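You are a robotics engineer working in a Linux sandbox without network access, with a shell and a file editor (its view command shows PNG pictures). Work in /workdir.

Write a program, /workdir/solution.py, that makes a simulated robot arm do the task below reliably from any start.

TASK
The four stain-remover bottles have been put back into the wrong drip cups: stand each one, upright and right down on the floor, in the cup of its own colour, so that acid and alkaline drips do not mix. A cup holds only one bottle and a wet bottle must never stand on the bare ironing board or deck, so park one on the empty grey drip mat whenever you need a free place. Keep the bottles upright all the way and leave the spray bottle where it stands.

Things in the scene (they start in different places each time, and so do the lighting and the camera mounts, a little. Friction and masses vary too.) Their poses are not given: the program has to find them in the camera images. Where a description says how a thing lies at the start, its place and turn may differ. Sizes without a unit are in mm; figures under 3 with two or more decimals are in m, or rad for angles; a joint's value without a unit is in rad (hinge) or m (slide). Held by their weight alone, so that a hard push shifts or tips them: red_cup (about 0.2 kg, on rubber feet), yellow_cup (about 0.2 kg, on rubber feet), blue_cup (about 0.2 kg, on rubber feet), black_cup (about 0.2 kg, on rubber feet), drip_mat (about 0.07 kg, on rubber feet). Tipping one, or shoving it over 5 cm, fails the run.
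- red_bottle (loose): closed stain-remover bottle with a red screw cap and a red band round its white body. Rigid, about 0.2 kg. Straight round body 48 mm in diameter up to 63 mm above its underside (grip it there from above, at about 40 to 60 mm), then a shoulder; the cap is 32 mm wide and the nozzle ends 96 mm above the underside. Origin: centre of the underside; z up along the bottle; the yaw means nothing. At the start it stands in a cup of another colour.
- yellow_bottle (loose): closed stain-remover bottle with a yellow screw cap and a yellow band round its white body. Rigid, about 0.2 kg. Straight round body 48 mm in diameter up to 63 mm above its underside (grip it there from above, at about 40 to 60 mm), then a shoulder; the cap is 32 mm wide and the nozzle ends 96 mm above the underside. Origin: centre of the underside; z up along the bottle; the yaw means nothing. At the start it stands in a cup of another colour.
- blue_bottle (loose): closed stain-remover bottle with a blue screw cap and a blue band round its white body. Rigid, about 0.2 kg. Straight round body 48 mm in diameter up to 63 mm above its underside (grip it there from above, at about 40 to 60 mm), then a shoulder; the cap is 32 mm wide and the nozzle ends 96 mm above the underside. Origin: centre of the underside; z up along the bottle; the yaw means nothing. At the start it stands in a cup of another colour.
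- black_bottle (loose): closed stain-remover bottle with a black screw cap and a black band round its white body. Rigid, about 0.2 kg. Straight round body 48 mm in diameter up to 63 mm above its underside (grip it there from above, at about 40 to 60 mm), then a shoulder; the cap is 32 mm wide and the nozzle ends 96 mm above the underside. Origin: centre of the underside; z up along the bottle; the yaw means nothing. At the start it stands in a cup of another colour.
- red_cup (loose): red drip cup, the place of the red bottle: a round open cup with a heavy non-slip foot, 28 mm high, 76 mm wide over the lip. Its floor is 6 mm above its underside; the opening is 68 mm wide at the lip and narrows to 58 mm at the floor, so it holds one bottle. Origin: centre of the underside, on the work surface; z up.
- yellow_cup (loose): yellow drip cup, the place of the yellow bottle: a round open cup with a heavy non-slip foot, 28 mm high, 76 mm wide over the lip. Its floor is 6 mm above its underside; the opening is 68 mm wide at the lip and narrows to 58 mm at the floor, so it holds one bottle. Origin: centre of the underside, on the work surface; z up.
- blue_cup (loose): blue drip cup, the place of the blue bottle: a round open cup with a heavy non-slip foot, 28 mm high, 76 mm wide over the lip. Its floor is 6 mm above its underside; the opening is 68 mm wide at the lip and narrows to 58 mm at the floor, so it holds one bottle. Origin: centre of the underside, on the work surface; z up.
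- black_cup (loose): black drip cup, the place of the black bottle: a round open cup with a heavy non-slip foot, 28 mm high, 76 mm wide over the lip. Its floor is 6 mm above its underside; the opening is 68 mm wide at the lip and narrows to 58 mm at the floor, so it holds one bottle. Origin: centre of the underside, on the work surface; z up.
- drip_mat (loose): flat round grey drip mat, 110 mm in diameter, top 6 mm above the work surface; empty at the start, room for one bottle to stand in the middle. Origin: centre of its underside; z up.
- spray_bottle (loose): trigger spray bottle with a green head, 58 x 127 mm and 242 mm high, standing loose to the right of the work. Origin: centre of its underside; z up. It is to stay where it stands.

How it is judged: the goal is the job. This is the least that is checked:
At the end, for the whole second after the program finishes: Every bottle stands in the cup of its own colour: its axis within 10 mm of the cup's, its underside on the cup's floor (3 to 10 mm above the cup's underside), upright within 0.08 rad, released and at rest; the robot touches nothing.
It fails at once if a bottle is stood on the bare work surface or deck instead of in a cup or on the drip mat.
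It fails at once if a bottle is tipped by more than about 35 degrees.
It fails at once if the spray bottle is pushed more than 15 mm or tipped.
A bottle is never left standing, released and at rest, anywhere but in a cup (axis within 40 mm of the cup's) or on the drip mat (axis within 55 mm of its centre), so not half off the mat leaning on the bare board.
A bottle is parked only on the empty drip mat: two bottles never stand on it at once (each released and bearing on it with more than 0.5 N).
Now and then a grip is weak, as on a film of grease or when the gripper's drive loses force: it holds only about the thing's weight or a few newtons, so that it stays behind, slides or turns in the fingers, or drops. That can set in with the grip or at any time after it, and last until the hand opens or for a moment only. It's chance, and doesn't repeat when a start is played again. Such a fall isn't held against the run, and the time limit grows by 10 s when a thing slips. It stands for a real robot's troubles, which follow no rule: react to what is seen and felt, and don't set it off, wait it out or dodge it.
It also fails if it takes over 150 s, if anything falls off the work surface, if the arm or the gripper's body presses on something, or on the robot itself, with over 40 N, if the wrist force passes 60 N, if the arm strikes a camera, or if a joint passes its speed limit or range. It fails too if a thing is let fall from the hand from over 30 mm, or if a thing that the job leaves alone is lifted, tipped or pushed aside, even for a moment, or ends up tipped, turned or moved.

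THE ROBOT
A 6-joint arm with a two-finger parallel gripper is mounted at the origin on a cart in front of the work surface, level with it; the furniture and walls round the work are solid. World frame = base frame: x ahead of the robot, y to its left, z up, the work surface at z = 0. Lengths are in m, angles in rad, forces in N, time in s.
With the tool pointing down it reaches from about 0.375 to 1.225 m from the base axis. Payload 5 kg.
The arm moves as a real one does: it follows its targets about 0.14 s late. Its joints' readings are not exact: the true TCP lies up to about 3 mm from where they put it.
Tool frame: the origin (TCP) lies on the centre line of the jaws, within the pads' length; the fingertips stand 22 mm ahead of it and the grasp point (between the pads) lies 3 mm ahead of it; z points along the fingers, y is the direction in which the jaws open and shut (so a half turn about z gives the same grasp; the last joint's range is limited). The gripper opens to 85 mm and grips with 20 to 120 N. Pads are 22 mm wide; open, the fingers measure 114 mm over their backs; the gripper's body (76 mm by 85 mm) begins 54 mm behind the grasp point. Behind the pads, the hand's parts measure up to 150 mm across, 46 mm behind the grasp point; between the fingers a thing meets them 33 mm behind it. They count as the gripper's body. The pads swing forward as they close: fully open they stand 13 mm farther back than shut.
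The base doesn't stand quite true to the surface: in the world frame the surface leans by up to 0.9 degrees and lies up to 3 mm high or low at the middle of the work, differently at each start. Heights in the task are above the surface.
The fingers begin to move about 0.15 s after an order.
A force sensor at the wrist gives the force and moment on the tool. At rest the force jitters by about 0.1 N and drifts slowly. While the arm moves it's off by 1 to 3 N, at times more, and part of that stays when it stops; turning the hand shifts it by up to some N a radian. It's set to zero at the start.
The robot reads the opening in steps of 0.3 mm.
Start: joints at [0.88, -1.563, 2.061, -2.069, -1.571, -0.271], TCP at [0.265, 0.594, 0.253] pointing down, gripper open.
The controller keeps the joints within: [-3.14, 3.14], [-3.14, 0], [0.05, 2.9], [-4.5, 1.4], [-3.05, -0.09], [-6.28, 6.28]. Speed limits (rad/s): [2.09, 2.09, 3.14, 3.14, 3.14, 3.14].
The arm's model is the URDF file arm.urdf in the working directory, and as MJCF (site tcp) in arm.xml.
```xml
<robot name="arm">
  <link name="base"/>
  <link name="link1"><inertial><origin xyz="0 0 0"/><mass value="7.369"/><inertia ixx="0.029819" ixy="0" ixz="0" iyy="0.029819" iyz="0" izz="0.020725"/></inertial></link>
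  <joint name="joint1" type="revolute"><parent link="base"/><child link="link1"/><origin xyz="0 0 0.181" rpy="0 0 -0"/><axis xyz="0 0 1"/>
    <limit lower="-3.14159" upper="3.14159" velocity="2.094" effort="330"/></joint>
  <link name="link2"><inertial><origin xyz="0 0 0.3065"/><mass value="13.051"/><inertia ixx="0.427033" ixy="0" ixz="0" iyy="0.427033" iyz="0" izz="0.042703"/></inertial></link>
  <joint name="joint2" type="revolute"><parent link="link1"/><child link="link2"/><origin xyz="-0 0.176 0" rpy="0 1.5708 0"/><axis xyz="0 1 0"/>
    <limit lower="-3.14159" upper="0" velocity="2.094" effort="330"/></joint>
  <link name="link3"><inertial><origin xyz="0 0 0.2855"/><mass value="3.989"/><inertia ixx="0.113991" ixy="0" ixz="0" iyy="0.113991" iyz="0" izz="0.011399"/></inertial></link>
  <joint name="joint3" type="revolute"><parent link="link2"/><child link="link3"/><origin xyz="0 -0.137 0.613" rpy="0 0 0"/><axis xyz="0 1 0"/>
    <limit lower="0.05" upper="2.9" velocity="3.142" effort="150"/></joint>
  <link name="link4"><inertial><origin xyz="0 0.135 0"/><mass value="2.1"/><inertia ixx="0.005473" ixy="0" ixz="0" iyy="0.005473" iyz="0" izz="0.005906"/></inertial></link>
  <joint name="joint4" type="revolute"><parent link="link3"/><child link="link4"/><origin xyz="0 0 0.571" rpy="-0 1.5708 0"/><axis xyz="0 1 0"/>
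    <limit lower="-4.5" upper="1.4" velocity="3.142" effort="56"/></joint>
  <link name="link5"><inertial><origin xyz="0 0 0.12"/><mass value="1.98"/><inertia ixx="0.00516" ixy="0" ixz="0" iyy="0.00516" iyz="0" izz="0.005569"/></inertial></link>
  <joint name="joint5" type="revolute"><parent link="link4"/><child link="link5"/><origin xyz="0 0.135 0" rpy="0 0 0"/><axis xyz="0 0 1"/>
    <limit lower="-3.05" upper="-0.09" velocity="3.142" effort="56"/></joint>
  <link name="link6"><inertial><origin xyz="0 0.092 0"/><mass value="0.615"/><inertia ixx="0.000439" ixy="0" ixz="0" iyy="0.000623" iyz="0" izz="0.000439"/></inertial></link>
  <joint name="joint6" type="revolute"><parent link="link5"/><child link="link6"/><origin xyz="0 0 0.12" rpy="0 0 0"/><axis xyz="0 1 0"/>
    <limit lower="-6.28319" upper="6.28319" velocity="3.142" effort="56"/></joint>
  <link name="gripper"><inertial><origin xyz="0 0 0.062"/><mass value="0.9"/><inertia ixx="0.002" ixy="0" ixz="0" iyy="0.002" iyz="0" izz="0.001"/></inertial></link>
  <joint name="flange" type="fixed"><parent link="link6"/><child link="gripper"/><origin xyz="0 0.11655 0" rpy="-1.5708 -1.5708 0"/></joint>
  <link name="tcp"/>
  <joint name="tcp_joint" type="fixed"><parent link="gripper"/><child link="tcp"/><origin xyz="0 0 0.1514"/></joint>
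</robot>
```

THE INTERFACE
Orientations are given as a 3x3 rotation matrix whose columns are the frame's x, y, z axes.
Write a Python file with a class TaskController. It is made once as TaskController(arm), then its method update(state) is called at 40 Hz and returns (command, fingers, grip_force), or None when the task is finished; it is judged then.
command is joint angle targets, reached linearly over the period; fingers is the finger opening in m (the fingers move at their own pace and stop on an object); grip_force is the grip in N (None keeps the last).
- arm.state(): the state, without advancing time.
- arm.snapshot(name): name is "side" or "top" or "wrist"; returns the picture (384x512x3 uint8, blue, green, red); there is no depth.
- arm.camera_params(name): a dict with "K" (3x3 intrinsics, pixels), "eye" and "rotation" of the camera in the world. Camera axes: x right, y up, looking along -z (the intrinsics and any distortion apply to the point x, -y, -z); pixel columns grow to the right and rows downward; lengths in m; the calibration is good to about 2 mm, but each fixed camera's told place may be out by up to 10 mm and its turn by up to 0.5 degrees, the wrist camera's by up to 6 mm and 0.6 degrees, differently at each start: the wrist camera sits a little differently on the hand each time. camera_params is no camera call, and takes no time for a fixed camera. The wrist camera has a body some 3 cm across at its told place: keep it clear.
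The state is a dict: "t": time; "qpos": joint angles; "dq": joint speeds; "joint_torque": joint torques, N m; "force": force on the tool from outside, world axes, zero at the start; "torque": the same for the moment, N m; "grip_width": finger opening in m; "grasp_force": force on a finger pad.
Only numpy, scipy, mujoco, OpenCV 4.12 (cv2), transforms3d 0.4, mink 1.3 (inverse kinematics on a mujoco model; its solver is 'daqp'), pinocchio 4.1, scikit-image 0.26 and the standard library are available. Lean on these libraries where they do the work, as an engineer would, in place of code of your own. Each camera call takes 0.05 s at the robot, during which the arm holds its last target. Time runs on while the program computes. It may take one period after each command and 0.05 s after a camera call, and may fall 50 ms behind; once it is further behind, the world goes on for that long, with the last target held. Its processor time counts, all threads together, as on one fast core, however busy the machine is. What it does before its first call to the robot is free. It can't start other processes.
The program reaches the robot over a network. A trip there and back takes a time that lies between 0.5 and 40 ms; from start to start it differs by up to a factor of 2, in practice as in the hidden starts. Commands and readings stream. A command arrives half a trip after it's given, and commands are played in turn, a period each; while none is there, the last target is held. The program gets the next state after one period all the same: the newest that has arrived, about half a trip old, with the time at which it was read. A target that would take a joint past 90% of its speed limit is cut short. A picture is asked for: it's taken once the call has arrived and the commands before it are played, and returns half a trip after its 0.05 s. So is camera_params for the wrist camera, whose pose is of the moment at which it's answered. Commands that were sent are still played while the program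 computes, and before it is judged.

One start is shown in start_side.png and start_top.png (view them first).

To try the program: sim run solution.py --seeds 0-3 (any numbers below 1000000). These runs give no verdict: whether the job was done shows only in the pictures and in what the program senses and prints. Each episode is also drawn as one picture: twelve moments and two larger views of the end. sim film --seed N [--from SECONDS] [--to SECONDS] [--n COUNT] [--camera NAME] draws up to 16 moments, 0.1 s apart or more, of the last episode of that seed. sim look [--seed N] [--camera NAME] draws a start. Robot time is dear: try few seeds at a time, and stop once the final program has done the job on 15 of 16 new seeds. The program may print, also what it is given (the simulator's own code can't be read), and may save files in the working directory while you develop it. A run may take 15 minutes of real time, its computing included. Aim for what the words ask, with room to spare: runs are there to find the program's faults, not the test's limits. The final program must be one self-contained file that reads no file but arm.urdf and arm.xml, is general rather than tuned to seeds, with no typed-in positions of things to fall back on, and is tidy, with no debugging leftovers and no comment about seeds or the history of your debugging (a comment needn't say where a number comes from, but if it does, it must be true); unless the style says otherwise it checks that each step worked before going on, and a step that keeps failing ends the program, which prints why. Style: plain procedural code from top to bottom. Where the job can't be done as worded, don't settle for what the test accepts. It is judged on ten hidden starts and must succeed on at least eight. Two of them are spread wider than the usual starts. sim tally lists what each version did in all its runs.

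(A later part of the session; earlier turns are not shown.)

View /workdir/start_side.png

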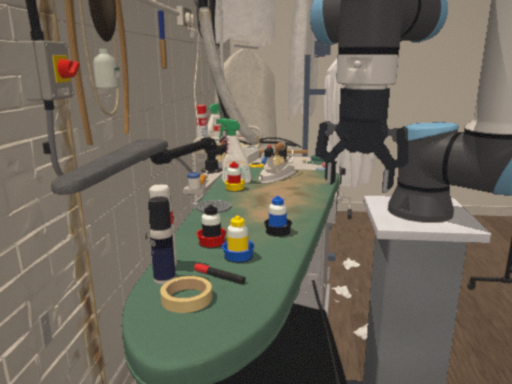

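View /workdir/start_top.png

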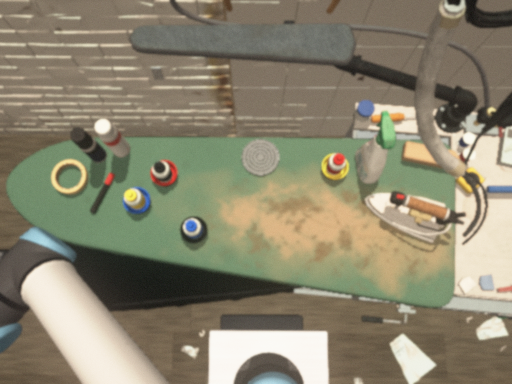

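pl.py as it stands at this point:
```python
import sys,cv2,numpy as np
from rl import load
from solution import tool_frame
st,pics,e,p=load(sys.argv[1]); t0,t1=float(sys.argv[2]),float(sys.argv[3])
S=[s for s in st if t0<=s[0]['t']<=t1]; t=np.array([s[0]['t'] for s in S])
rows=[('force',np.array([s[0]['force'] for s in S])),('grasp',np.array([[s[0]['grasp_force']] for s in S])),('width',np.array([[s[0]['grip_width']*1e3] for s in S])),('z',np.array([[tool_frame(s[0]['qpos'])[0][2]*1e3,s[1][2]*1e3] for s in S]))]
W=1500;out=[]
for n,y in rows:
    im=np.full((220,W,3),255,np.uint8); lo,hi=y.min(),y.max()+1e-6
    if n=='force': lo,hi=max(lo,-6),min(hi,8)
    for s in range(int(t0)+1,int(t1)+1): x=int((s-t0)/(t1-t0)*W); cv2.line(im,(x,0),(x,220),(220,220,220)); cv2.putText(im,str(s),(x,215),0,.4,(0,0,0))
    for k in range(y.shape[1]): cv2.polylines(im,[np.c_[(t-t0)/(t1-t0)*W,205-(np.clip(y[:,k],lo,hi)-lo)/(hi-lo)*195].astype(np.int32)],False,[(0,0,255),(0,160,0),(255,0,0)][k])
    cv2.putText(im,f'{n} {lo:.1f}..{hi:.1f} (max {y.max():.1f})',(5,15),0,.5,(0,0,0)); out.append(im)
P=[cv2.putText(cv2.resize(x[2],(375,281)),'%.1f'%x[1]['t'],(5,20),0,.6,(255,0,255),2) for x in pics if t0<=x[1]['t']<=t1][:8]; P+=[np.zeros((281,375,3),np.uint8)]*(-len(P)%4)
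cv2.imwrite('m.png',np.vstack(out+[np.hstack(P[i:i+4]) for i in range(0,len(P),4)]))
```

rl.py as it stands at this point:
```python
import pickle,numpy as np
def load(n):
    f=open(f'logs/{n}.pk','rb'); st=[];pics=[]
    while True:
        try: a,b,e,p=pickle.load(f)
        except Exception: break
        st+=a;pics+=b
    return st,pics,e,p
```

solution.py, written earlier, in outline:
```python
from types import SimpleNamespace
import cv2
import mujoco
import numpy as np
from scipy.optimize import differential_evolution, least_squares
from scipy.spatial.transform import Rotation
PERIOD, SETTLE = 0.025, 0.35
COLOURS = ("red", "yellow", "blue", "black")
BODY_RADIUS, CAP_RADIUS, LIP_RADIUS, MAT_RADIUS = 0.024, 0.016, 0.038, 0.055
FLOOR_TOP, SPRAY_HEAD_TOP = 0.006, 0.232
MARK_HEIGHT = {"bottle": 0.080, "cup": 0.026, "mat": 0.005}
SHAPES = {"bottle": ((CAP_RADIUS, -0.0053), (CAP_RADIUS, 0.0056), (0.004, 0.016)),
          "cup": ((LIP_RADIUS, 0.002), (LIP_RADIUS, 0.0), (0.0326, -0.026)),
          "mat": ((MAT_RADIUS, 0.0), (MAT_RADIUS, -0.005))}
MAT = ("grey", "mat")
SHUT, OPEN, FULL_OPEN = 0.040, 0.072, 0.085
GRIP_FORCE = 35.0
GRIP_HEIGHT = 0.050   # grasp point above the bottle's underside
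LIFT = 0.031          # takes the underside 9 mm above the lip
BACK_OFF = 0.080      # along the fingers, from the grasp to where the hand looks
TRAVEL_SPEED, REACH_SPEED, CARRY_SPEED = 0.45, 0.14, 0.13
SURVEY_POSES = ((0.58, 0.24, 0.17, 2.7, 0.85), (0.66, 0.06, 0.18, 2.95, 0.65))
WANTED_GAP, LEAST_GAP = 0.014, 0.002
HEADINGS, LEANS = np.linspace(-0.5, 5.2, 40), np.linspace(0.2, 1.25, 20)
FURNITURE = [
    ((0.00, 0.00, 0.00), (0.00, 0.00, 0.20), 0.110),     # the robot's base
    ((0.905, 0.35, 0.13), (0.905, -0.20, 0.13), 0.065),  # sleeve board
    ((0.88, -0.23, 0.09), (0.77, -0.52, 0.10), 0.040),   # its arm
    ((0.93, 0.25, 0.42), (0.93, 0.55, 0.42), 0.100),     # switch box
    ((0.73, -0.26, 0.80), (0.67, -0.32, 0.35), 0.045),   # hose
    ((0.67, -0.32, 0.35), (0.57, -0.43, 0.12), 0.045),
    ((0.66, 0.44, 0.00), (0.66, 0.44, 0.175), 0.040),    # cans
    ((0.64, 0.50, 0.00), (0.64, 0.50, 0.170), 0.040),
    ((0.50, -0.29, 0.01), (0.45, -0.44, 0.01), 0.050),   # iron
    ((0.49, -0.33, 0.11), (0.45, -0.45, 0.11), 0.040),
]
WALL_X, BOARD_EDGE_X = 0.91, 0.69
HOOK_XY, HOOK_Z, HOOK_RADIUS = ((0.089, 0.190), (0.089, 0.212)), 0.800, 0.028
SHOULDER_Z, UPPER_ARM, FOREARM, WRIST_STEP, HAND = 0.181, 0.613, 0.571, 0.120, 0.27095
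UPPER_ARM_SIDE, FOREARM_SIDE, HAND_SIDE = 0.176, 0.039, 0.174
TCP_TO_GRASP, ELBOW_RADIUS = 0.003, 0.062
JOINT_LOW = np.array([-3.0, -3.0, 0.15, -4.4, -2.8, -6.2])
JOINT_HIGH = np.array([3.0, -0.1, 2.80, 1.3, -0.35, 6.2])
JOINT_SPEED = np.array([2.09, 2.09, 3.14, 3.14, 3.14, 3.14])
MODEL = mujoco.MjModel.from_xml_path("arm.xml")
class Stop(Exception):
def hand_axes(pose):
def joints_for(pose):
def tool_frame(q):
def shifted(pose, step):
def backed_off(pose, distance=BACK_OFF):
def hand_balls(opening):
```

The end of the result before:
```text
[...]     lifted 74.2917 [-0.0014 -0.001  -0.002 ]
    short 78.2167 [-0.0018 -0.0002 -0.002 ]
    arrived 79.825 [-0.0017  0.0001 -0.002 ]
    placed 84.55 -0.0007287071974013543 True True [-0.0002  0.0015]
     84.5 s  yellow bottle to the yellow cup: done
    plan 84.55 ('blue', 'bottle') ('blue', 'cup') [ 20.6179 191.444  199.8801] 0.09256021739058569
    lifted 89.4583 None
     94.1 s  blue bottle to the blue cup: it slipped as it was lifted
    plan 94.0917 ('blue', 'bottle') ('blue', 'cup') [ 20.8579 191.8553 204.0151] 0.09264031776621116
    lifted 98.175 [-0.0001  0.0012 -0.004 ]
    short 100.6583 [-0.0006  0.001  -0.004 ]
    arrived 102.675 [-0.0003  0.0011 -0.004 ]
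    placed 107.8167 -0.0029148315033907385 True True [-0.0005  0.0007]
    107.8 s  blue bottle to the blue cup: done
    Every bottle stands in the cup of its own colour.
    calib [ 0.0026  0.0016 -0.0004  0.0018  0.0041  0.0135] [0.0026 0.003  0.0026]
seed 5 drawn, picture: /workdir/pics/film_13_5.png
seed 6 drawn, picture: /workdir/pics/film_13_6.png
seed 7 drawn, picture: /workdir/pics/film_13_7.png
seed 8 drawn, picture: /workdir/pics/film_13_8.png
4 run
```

```bash
cd /workdir; python pl.py 230714 86 99; cp m.png m2.png; python pl.py 225292 27 48
```

View /workdir/m.png

View /workdir/m2.png

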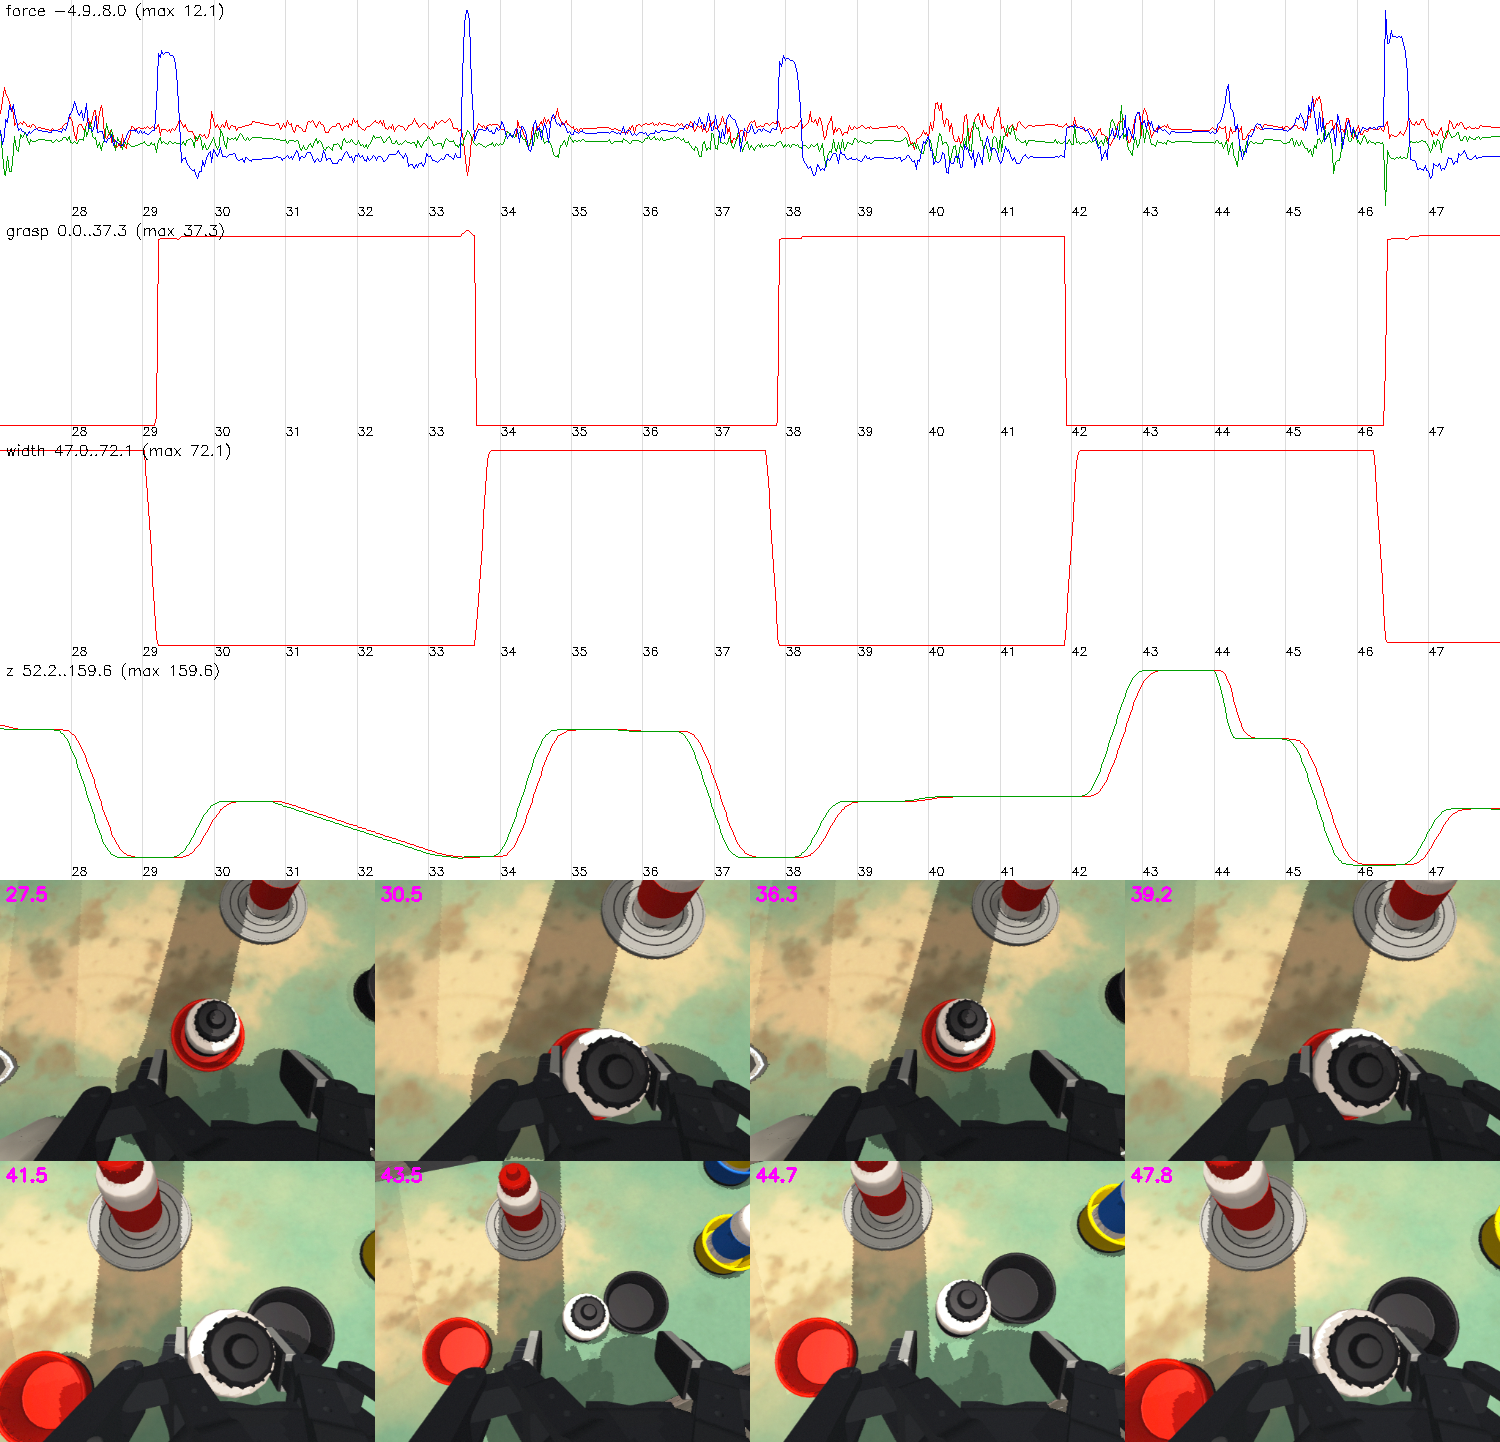

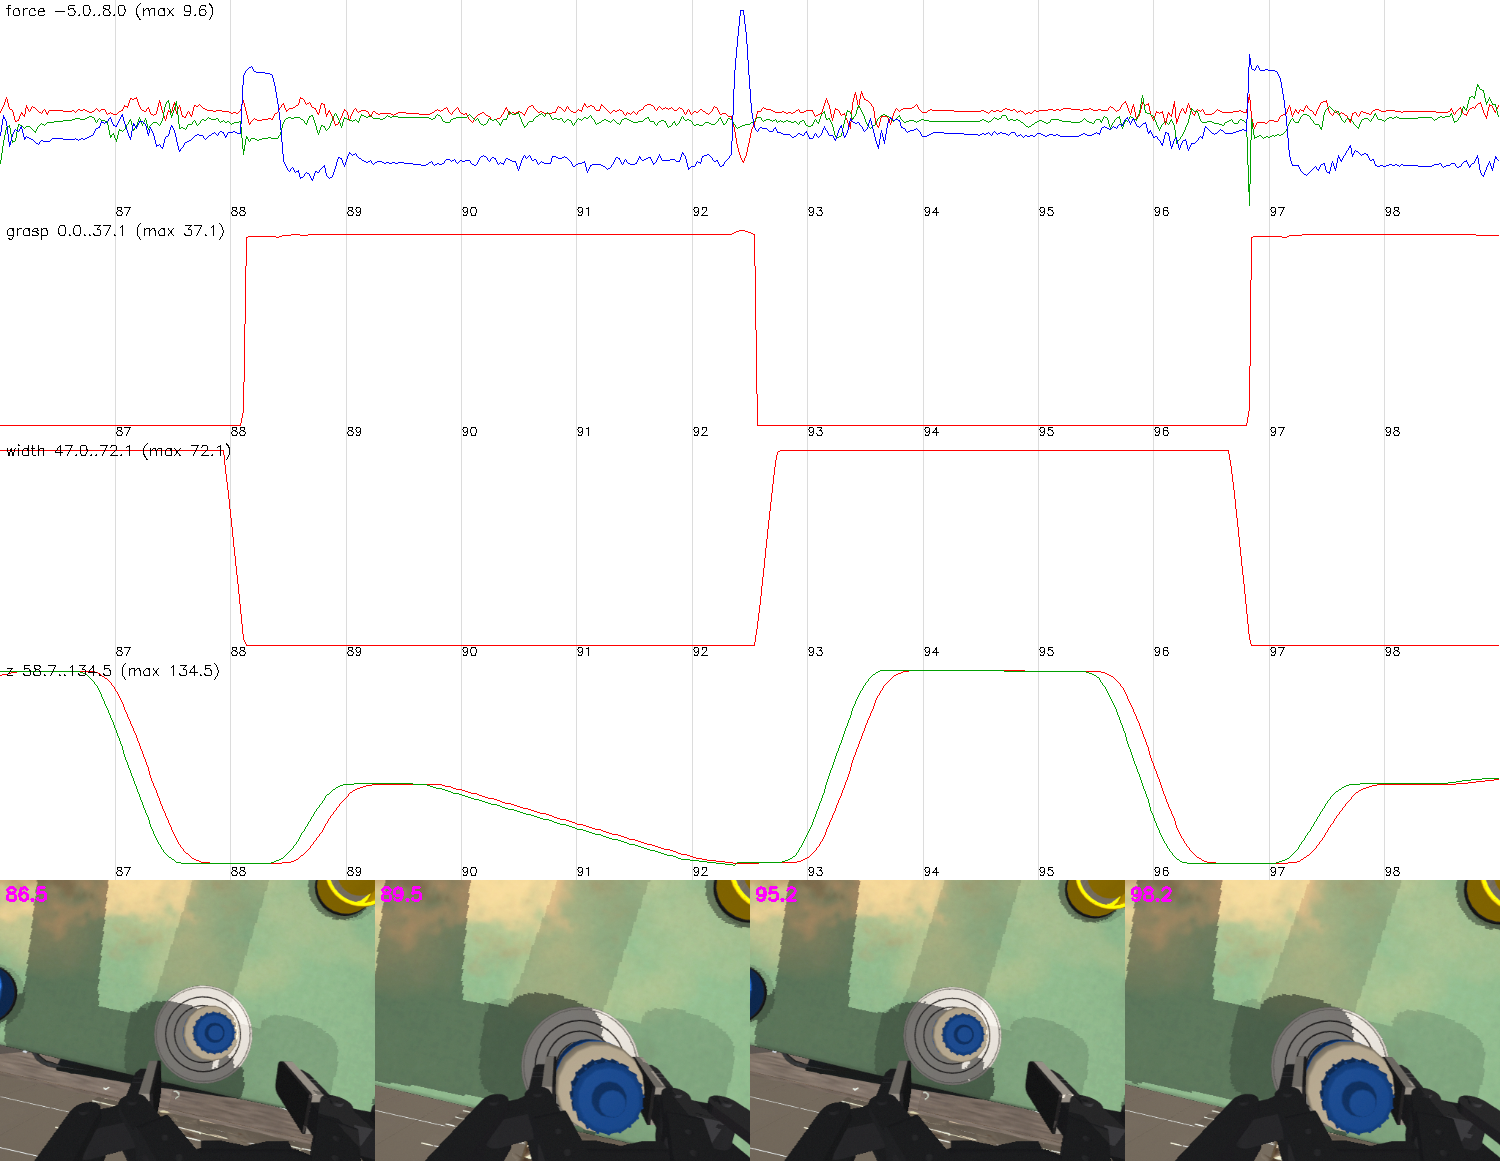

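```bash
cd /workdir; cat > th.py <<'E'
import glob,time,sys
from solution import *
from rl import load
np.set_printoptions(precision=1,suppress=True,linewidth=200)
def held(im,cam,q,col,f,rad):
    s=shades(im)[col]
    s=cv2.resize(s,None,fx=1/f,fy=1/f,interpolation=cv2.INTER_AREA); K=cam[0].copy(); K[:2]/=f; K[:2,2]+=(1/f-1)/2; cam=(K,)+cam[1:]
    ex=tool_frame(q)[0]+(0,0,.03); sh=((rad,-.0053),(rad,.0056),(.004,.016))
    fits=[locate(s,cam,ex-(0,0,g),sh,.008) for g in np.arange(-.012,.03,.002)]
    n=np.array([a for _,a in fits]); 
    if n.max()==0: return np.full(4,np.nan)
    w=np.maximum(n-.7*n.max(),0)
    return np.r_[(sum(wi*p for wi,(p,_) in zip(w,fits) if wi>0)/w.sum()-ex)*1e3,n.max()]
R=[]
for f in sorted(glob.glob('logs/*.pk')):
    st,pics,e,p=load(f[5:-3])
    for n,s,im,c in pics:
        if n=='wrist' and s['grip_width']<.05:
            cam=corrected((c['K'],c['eye'],c['rotation']),e); ex=tool_frame(s['qpos'])[0]+(0,0,.03); u=project(cam,ex).astype(int)
            sh=shades(im); col=max(COLOURS,key=lambda k:sh[k][u[1]-20:u[1]+20,u[0]-20:u[0]+20].mean()+(k!='black')*.1)
            r=[held(im,cam,s['qpos'],col,*a) for a in ((1,.016),(2,.016),(1.5,.016))]; R.append(r)
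            print(f,'%.1f'%s['t'],col,int(np.degrees(np.arccos(-tool_frame(s['qpos'])[1][2,2]))),*r)
R=np.array(R); print(np.nanmean(R,0),np.nanstd(R,0),np.nanmin(R,0),np.isnan(R).sum(0))
E
OMP_NUM_THREADS=1 python th.py
```

```text
logs/225292.pk 17.3 red 49 [-0.8  0.7 -0.6 67. ] [-0.9  0.7 -0.8 72. ] [-0.6  0.5 -0.1 72. ]
logs/225292.pk 19.3 red 49 [-0.6  0.6 -0.2 71. ] [-0.7  0.7 -0.5 72. ] [-0.6  0.6 -0.3 72. ]
logs/225292.pk 20.9 red 49 [-0.6  0.7 -0.3 65. ] [-0.8  0.8 -0.7 72. ] [-0.6  0.6 -0.2 72. ]
logs/225292.pk 30.5 black 29 [-0.1  0.7 -3.5 48. ] [-0.1  0.6 -2.5 64. ] [-0.2  0.4 -2.2 64. ]
logs/225292.pk 39.2 black 29 [-0.3  0.9 -3.7 47. ] [-0.4  0.7 -2.4 66. ] [-0.4  0.6 -2.6 61. ]
logs/225292.pk 41.5 black 29 [-0.3  0.8 -3.3 48. ] [-0.3  0.8 -2.5 65. ] [-0.3  0.7 -2.8 62. ]
logs/225292.pk 47.8 black 29 [-0.4  0.7 -3.3 48. ] [-0.4  0.7 -2.6 64. ] [-0.4  0.6 -2.8 62. ]
logs/225292.pk 56.5 black 29 [-0.3  0.9 -3.7 46. ] [-0.4  0.6 -2.5 64. ] [-0.4  0.6 -2.5 63. ]
logs/230714.pk 17.6 red 52 [ 0.7  0.5 -0.1 62. ] [ 0.7  0.5 -0.  72. ] [ 0.6  0.5 -0.2 72. ]
logs/230714.pk 19.9 red 52 [ 0.9  0.2 -0.  66. ] [ 0.8  0.3 -0.2 72. ] [ 0.8  0.2 -0.2 72. ]
logs/230714.pk 21.5 red 52 [ 0.9 -0.  -0.1 63. ] [ 0.8  0.1 -0.2 72. ] [ 0.8  0.  -0.3 72. ]
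logs/230714.pk 31.4 black 51 [ 0.1  0.7 -0.4 64. ] [ 0.1  0.7 -0.4 72. ] [ 0.   0.7 -0.6 71. ]
logs/230714.pk 33.5 black 51 [ 0.3  0.7 -0.5 58. ] [ 0.2  0.7 -0.5 66. ] [ 0.4  0.5 -0.  66. ]
logs/230714.pk 35.1 black 51 [ 0.3  0.6 -0.4 65. ] [ 0.2  0.7 -0.6 72. ] [ 0.3  0.7 -0.6 72. ]
logs/230714.pk 44.9 red 41 [ 0.2  1.  -2.3 52. ] [ 0.3  1.  -2.  72. ] [ 0.3  0.8 -1.6 71. ]
logs/230714.pk 48.2 red 41 [-0.3  0.9 -2.1 53. ] [-0.1  0.8 -1.6 72. ] [-0.1  0.8 -1.4 70. ]
logs/230714.pk 50.0 red 41 [-0.3  1.  -2.2 53. ] [-0.2  0.9 -1.9 72. ] [-0.1  0.8 -1.4 70. ]
logs/230714.pk 60.0 blue 52 [-1.6  0.5 -1.5 60. ] [-1.7  0.6 -1.7 72. ] [-1.8  0.6 -1.8 72. ]
logs/230714.pk 62.5 blue 52 [-0.9  1.3 -1.5 63. ] [-1.1  1.6 -2.  72. ] [-1.   1.4 -1.6 72. ]
logs/230714.pk 64.1 blue 52 [-0.7  1.6 -1.6 64. ] [-0.7  1.6 -1.8 72. ] [-0.7  1.6 -1.7 72. ]
logs/230714.pk 74.3 yellow 52 [-1.2 -0.8 -1.6 63. ] [-1.4 -1.  -2.  72. ] [-1.3 -0.9 -1.7 71. ]
logs/230714.pk 78.2 yellow 52 [-1.4 -0.1 -1.5 61. ] [-1.3 -0.1 -1.3 71. ] [-1.6 -0.1 -1.7 70. ]
logs/230714.pk 79.8 yellow 52 [-1.6  0.2 -1.8 63. ] [-1.8  0.2 -2.2 72. ] [-1.5  0.1 -1.7 71. ]
logs/230714.pk 89.5 blue 20 [-0.   0.9 -3.9 53. ] [-0.1  0.7 -3.1 72. ] [-0.1  0.8 -3.4 68. ]
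logs/230714.pk 98.2 blue 20 [-0.1  1.  -3.8 52. ] [-0.2  0.8 -3.1 72. ] [-0.1  0.8 -3.4 67. ]
logs/230714.pk 100.7 blue 20 [-0.4  0.7 -3.5 48. ] [-0.4  0.6 -3.1 72. ] [-0.5  0.6 -3.  69. ]
logs/230714.pk 102.7 blue 20 [-0.3  0.9 -3.7 50. ] [-0.3  0.7 -3.1 72. ] [-0.4  0.7 -3.  69. ]
logs/237271.pk 17.8 black 43 [ 0.9  0.4  0.  54. ] [ 1.   0.4  0.1 71. ] [ 1.1  0.3  0.5 70. ]
logs/237271.pk 19.3 black 43 [ 1.   0.3  0.  55. ] [ 1.1  0.2  0.2 71. ] [ 1.1  0.2  0.3 71. ]
logs/237271.pk 21.0 black 43 [ 0.9  0.4 -0.5 58. ] [ 1.1  0.2  0.1 71. ] [ 1.   0.3 -0.2 70. ]
logs/237271.pk 30.5 red 50 [ 0.2  0.  -0.1 58. ] [-0.   0.2 -0.5 72. ] [ 0.1  0.1 -0.3 71. ]
logs/237271.pk 32.0 red 50 [ 0.2  0.1 -0.2 61. ] [ 0.   0.2 -0.4 72. ] [ 0.1  0.2 -0.4 70. ]
logs/237271.pk 33.7 red 50 [ 0.4  0.1  0.2 64. ] [ 0.1  0.1 -0.3 72. ] [ 0.2  0.1 -0.  71. ]
logs/237271.pk 43.5 yellow 50 [-1.4 -0.7 -1.1 56. ] [-1.4 -0.8 -1.1 72. ] [-1.5 -0.8 -1.2 71. ]
logs/237271.pk 45.7 yellow 50 [-1.5  0.1 -0.6 56. ] [-1.6  0.1 -0.9 63. ] [-1.6  0.1 -0.9 61. ]
logs/237271.pk 47.4 yellow 50 [-1.5  0.5 -0.9 60. ] [-1.6  0.5 -1.  72. ] [-1.7  0.6 -1.4 71. ]
logs/237271.pk 57.0 blue 32 [-0.2  0.5 -2.3 56. ] [-0.2  0.3 -1.1 72. ] [-0.2  0.3 -1.8 62. ]
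logs/237271.pk 59.2 blue 32 [ 0.   0.5 -2.5 50. ] [-0.   0.3 -1.4 72. ] [-0.   0.3 -1.6 64. ]
logs/237271.pk 60.8 blue 32 [-0.   0.4 -2.3 51. ] [-0.1  0.3 -1.3 72. ] [-0.   0.3 -1.5 65. ]
logs/237271.pk 70.6 black 34 [-0.1  0.8 -3.9 50. ] [-0.1  0.5 -2.6 70. ] [-0.1  0.5 -2.7 68. ]
logs/237271.pk 73.6 black 34 [-0.3  0.7 -3.5 50. ] [-0.2  0.4 -2.5 70. ] [-0.2  0.4 -2.6 65. ]
logs/237271.pk 75.6 black 34 [-0.4  0.2 -2.6 51. ] [-0.4  0.2 -2.3 69. ] [-0.3  0.1 -2.1 65. ]
logs/245403.pk 17.4 red 44 [-0.5  0.3 -0.8 55. ] [-0.5  0.2 -0.6 72. ] [-0.5  0.2 -0.7 71. ]
logs/245403.pk 19.3 red 44 [-0.6  0.2 -1.  52. ] [-0.5  0.1 -0.6 72. ] [-0.5  0.2 -0.8 71. ]
logs/245403.pk 20.9 red 44 [-0.6  0.2 -1.  52. ] [-0.6  0.1 -0.7 72. ] [-0.6  0.1 -0.8 71. ]
logs/245403.pk 30.8 yellow 34 [-0.   0.5 -1.8 50. ] [ 0.1  0.1 -0.4 72. ] [ 0.1  0.2 -0.8 67. ]
logs/245403.pk 32.7 yellow 34 [ 0.2  0.2 -1.  48. ] [ 0.2  0.2 -0.6 69. ] [ 0.2  0.2 -0.9 64. ]
logs/245403.pk 34.3 yellow 34 [ 0.   0.4 -1.6 49. ] [ 0.1  0.1 -0.3 72. ] [ 0.1  0.1 -0.6 67. ]
logs/245403.pk 44.1 blue 48 [ 1.  -0.1  1.  55. ] [ 1.  -0.1  1.1 72. ] [ 1.1 -0.2  1.2 70. ]
logs/245403.pk 46.1 blue 48 [ 1.   0.2  1.1 53. ] [ 1.   0.2  1.  72. ] [ 1.1  0.2  1.2 70. ]
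logs/245403.pk 47.7 blue 48 [ 0.9  0.3  0.8 57. ] [ 1.1  0.4  1.3 72. ] [ 1.1  0.4  1.2 70. ]
logs/245403.pk 58.3 black 61 [-0.2 -0.9  0.7 60. ] [ 0.2 -0.5  0.  70. ] [ 0.1 -0.6  0.2 71. ]
logs/245403.pk 59.7 black 61 [ 0.  -0.9  0.6 62. ] [ 0.3 -0.4  0.  72. ] [-0.  -0.9  0.7 71. ]
logs/245403.pk 61.3 black 61 [ 0.2 -0.9  0.7 61. ] [ 0.4 -0.4  0.1 72. ] [ 0.2 -0.8  0.6 72. ]
logs/245403.pk 71.1 red 64 [ 1.4 -1.7  2.  66. ] [ 1.5 -1.7  2.  72. ] [ 1.6 -2.   2.4 72. ]
logs/245403.pk 74.4 red 64 [-1. -2.  2. 67.] [-0.9 -2.   2.  72. ] [-1.3 -2.4  2.5 72. ]
logs/245403.pk 76.2 red 64 [-1.8 -1.8  2.3 63. ] [-1.6 -1.6  2.  72. ] [-1.8 -1.7  2.2 72. ]
logs/262658.pk 18.0 yellow 52 [ 0.4 -1.6 -0.9 58. ] [ 0.4 -1.7 -1.  72. ] [ 0.4 -1.5 -0.7 71. ]
logs/262658.pk 19.5 yellow 52 [ 0.3 -1.2 -1.8 60. ] [ 0.3 -1.3 -1.9 72. ] [ 0.3 -1.2 -1.7 72. ]
logs/262658.pk 22.1 yellow 52 [-0.5 -1.3 -1.9 69. ] [-0.5 -1.3 -2.  72. ] [-0.4 -1.3 -1.9 72. ]
logs/262658.pk 31.7 blue 50 [-0.   0.7 -1.  54. ] [-0.1  0.9 -1.3 72. ] [-0.1  0.9 -1.3 69. ]
logs/262658.pk 33.2 blue 50 [-0.1  0.8 -1.3 54. ] [-0.1  0.9 -1.3 72. ] [-0.1  0.9 -1.4 71. ]
logs/262658.pk 38.1 blue 50 [-0.8 -0.1 -1.  56. ] [-1.  -0.1 -1.4 72. ] [-0.9 -0.1 -1.2 69. ]
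logs/262658.pk 47.6 black 57 [-1.5 -0.2 -0.7 64. ] [-1.6 -0.2 -0.9 72. ] [-1.6 -0.2 -1.  71. ]
logs/262658.pk 49.1 black 57 [-1.4 -0.2 -0.7 63. ] [-1.5 -0.2 -0.8 72. ] [-1.6 -0.2 -1.  70. ]
logs/262658.pk 52.0 black 57 [-0.5  1.4 -1.2 62. ] [-0.7  1.6 -1.6 72. ] [-0.6  1.6 -1.5 72. ]
logs/262658.pk 60.8 red 57 [ 0.1  0.2  0.  67. ] [ 0.1  0.2 -0.  72. ] [-0.   0.3 -0.2 72. ]
logs/262658.pk 62.2 red 57 [ 0.1  0.2  0.1 53. ] [-0.2  0.4 -0.7 60. ] [-0.1  0.2 -0.3 60. ]
logs/262658.pk 64.3 red 57 [ 0.   0.2  0.  67. ] [ 0.   0.2 -0.  72. ] [ 0.   0.2  0.  72. ]
logs/262658.pk 73.7 yellow 42 [-0.8  0.3 -2.  55. ] [-0.6  0.2 -1.3 72. ] [-0.5  0.1 -1.  68. ]
logs/262658.pk 75.1 yellow 42 [-0.8  0.3 -1.9 50. ] [-0.6  0.2 -1.2 72. ] [-0.6  0.1 -1.  69. ]
logs/262658.pk 78.1 yellow 42 [-0.7  0.2 -1.7 53. ] [-0.5  0.1 -0.8 72. ] [-0.6  0.1 -1.3 66. ]
[[-0.2  0.2 -1.2 57.2]
 [-0.2  0.2 -1.  70.9]
 [-0.2  0.2 -0.9 69.1]] [[0.7 0.7 1.5 6.3]
 [0.7 0.7 1.2 2.6]
 [0.8 0.7 1.3 3.3]] [[-1.8 -2.  -3.9 46. ]
 [-1.8 -2.  -3.1 60. ]
 [-1.8 -2.4 -3.4 60. ]] [[0 0 0 0]
 [0 0 0 0]
 [0 0 0 0]]
```

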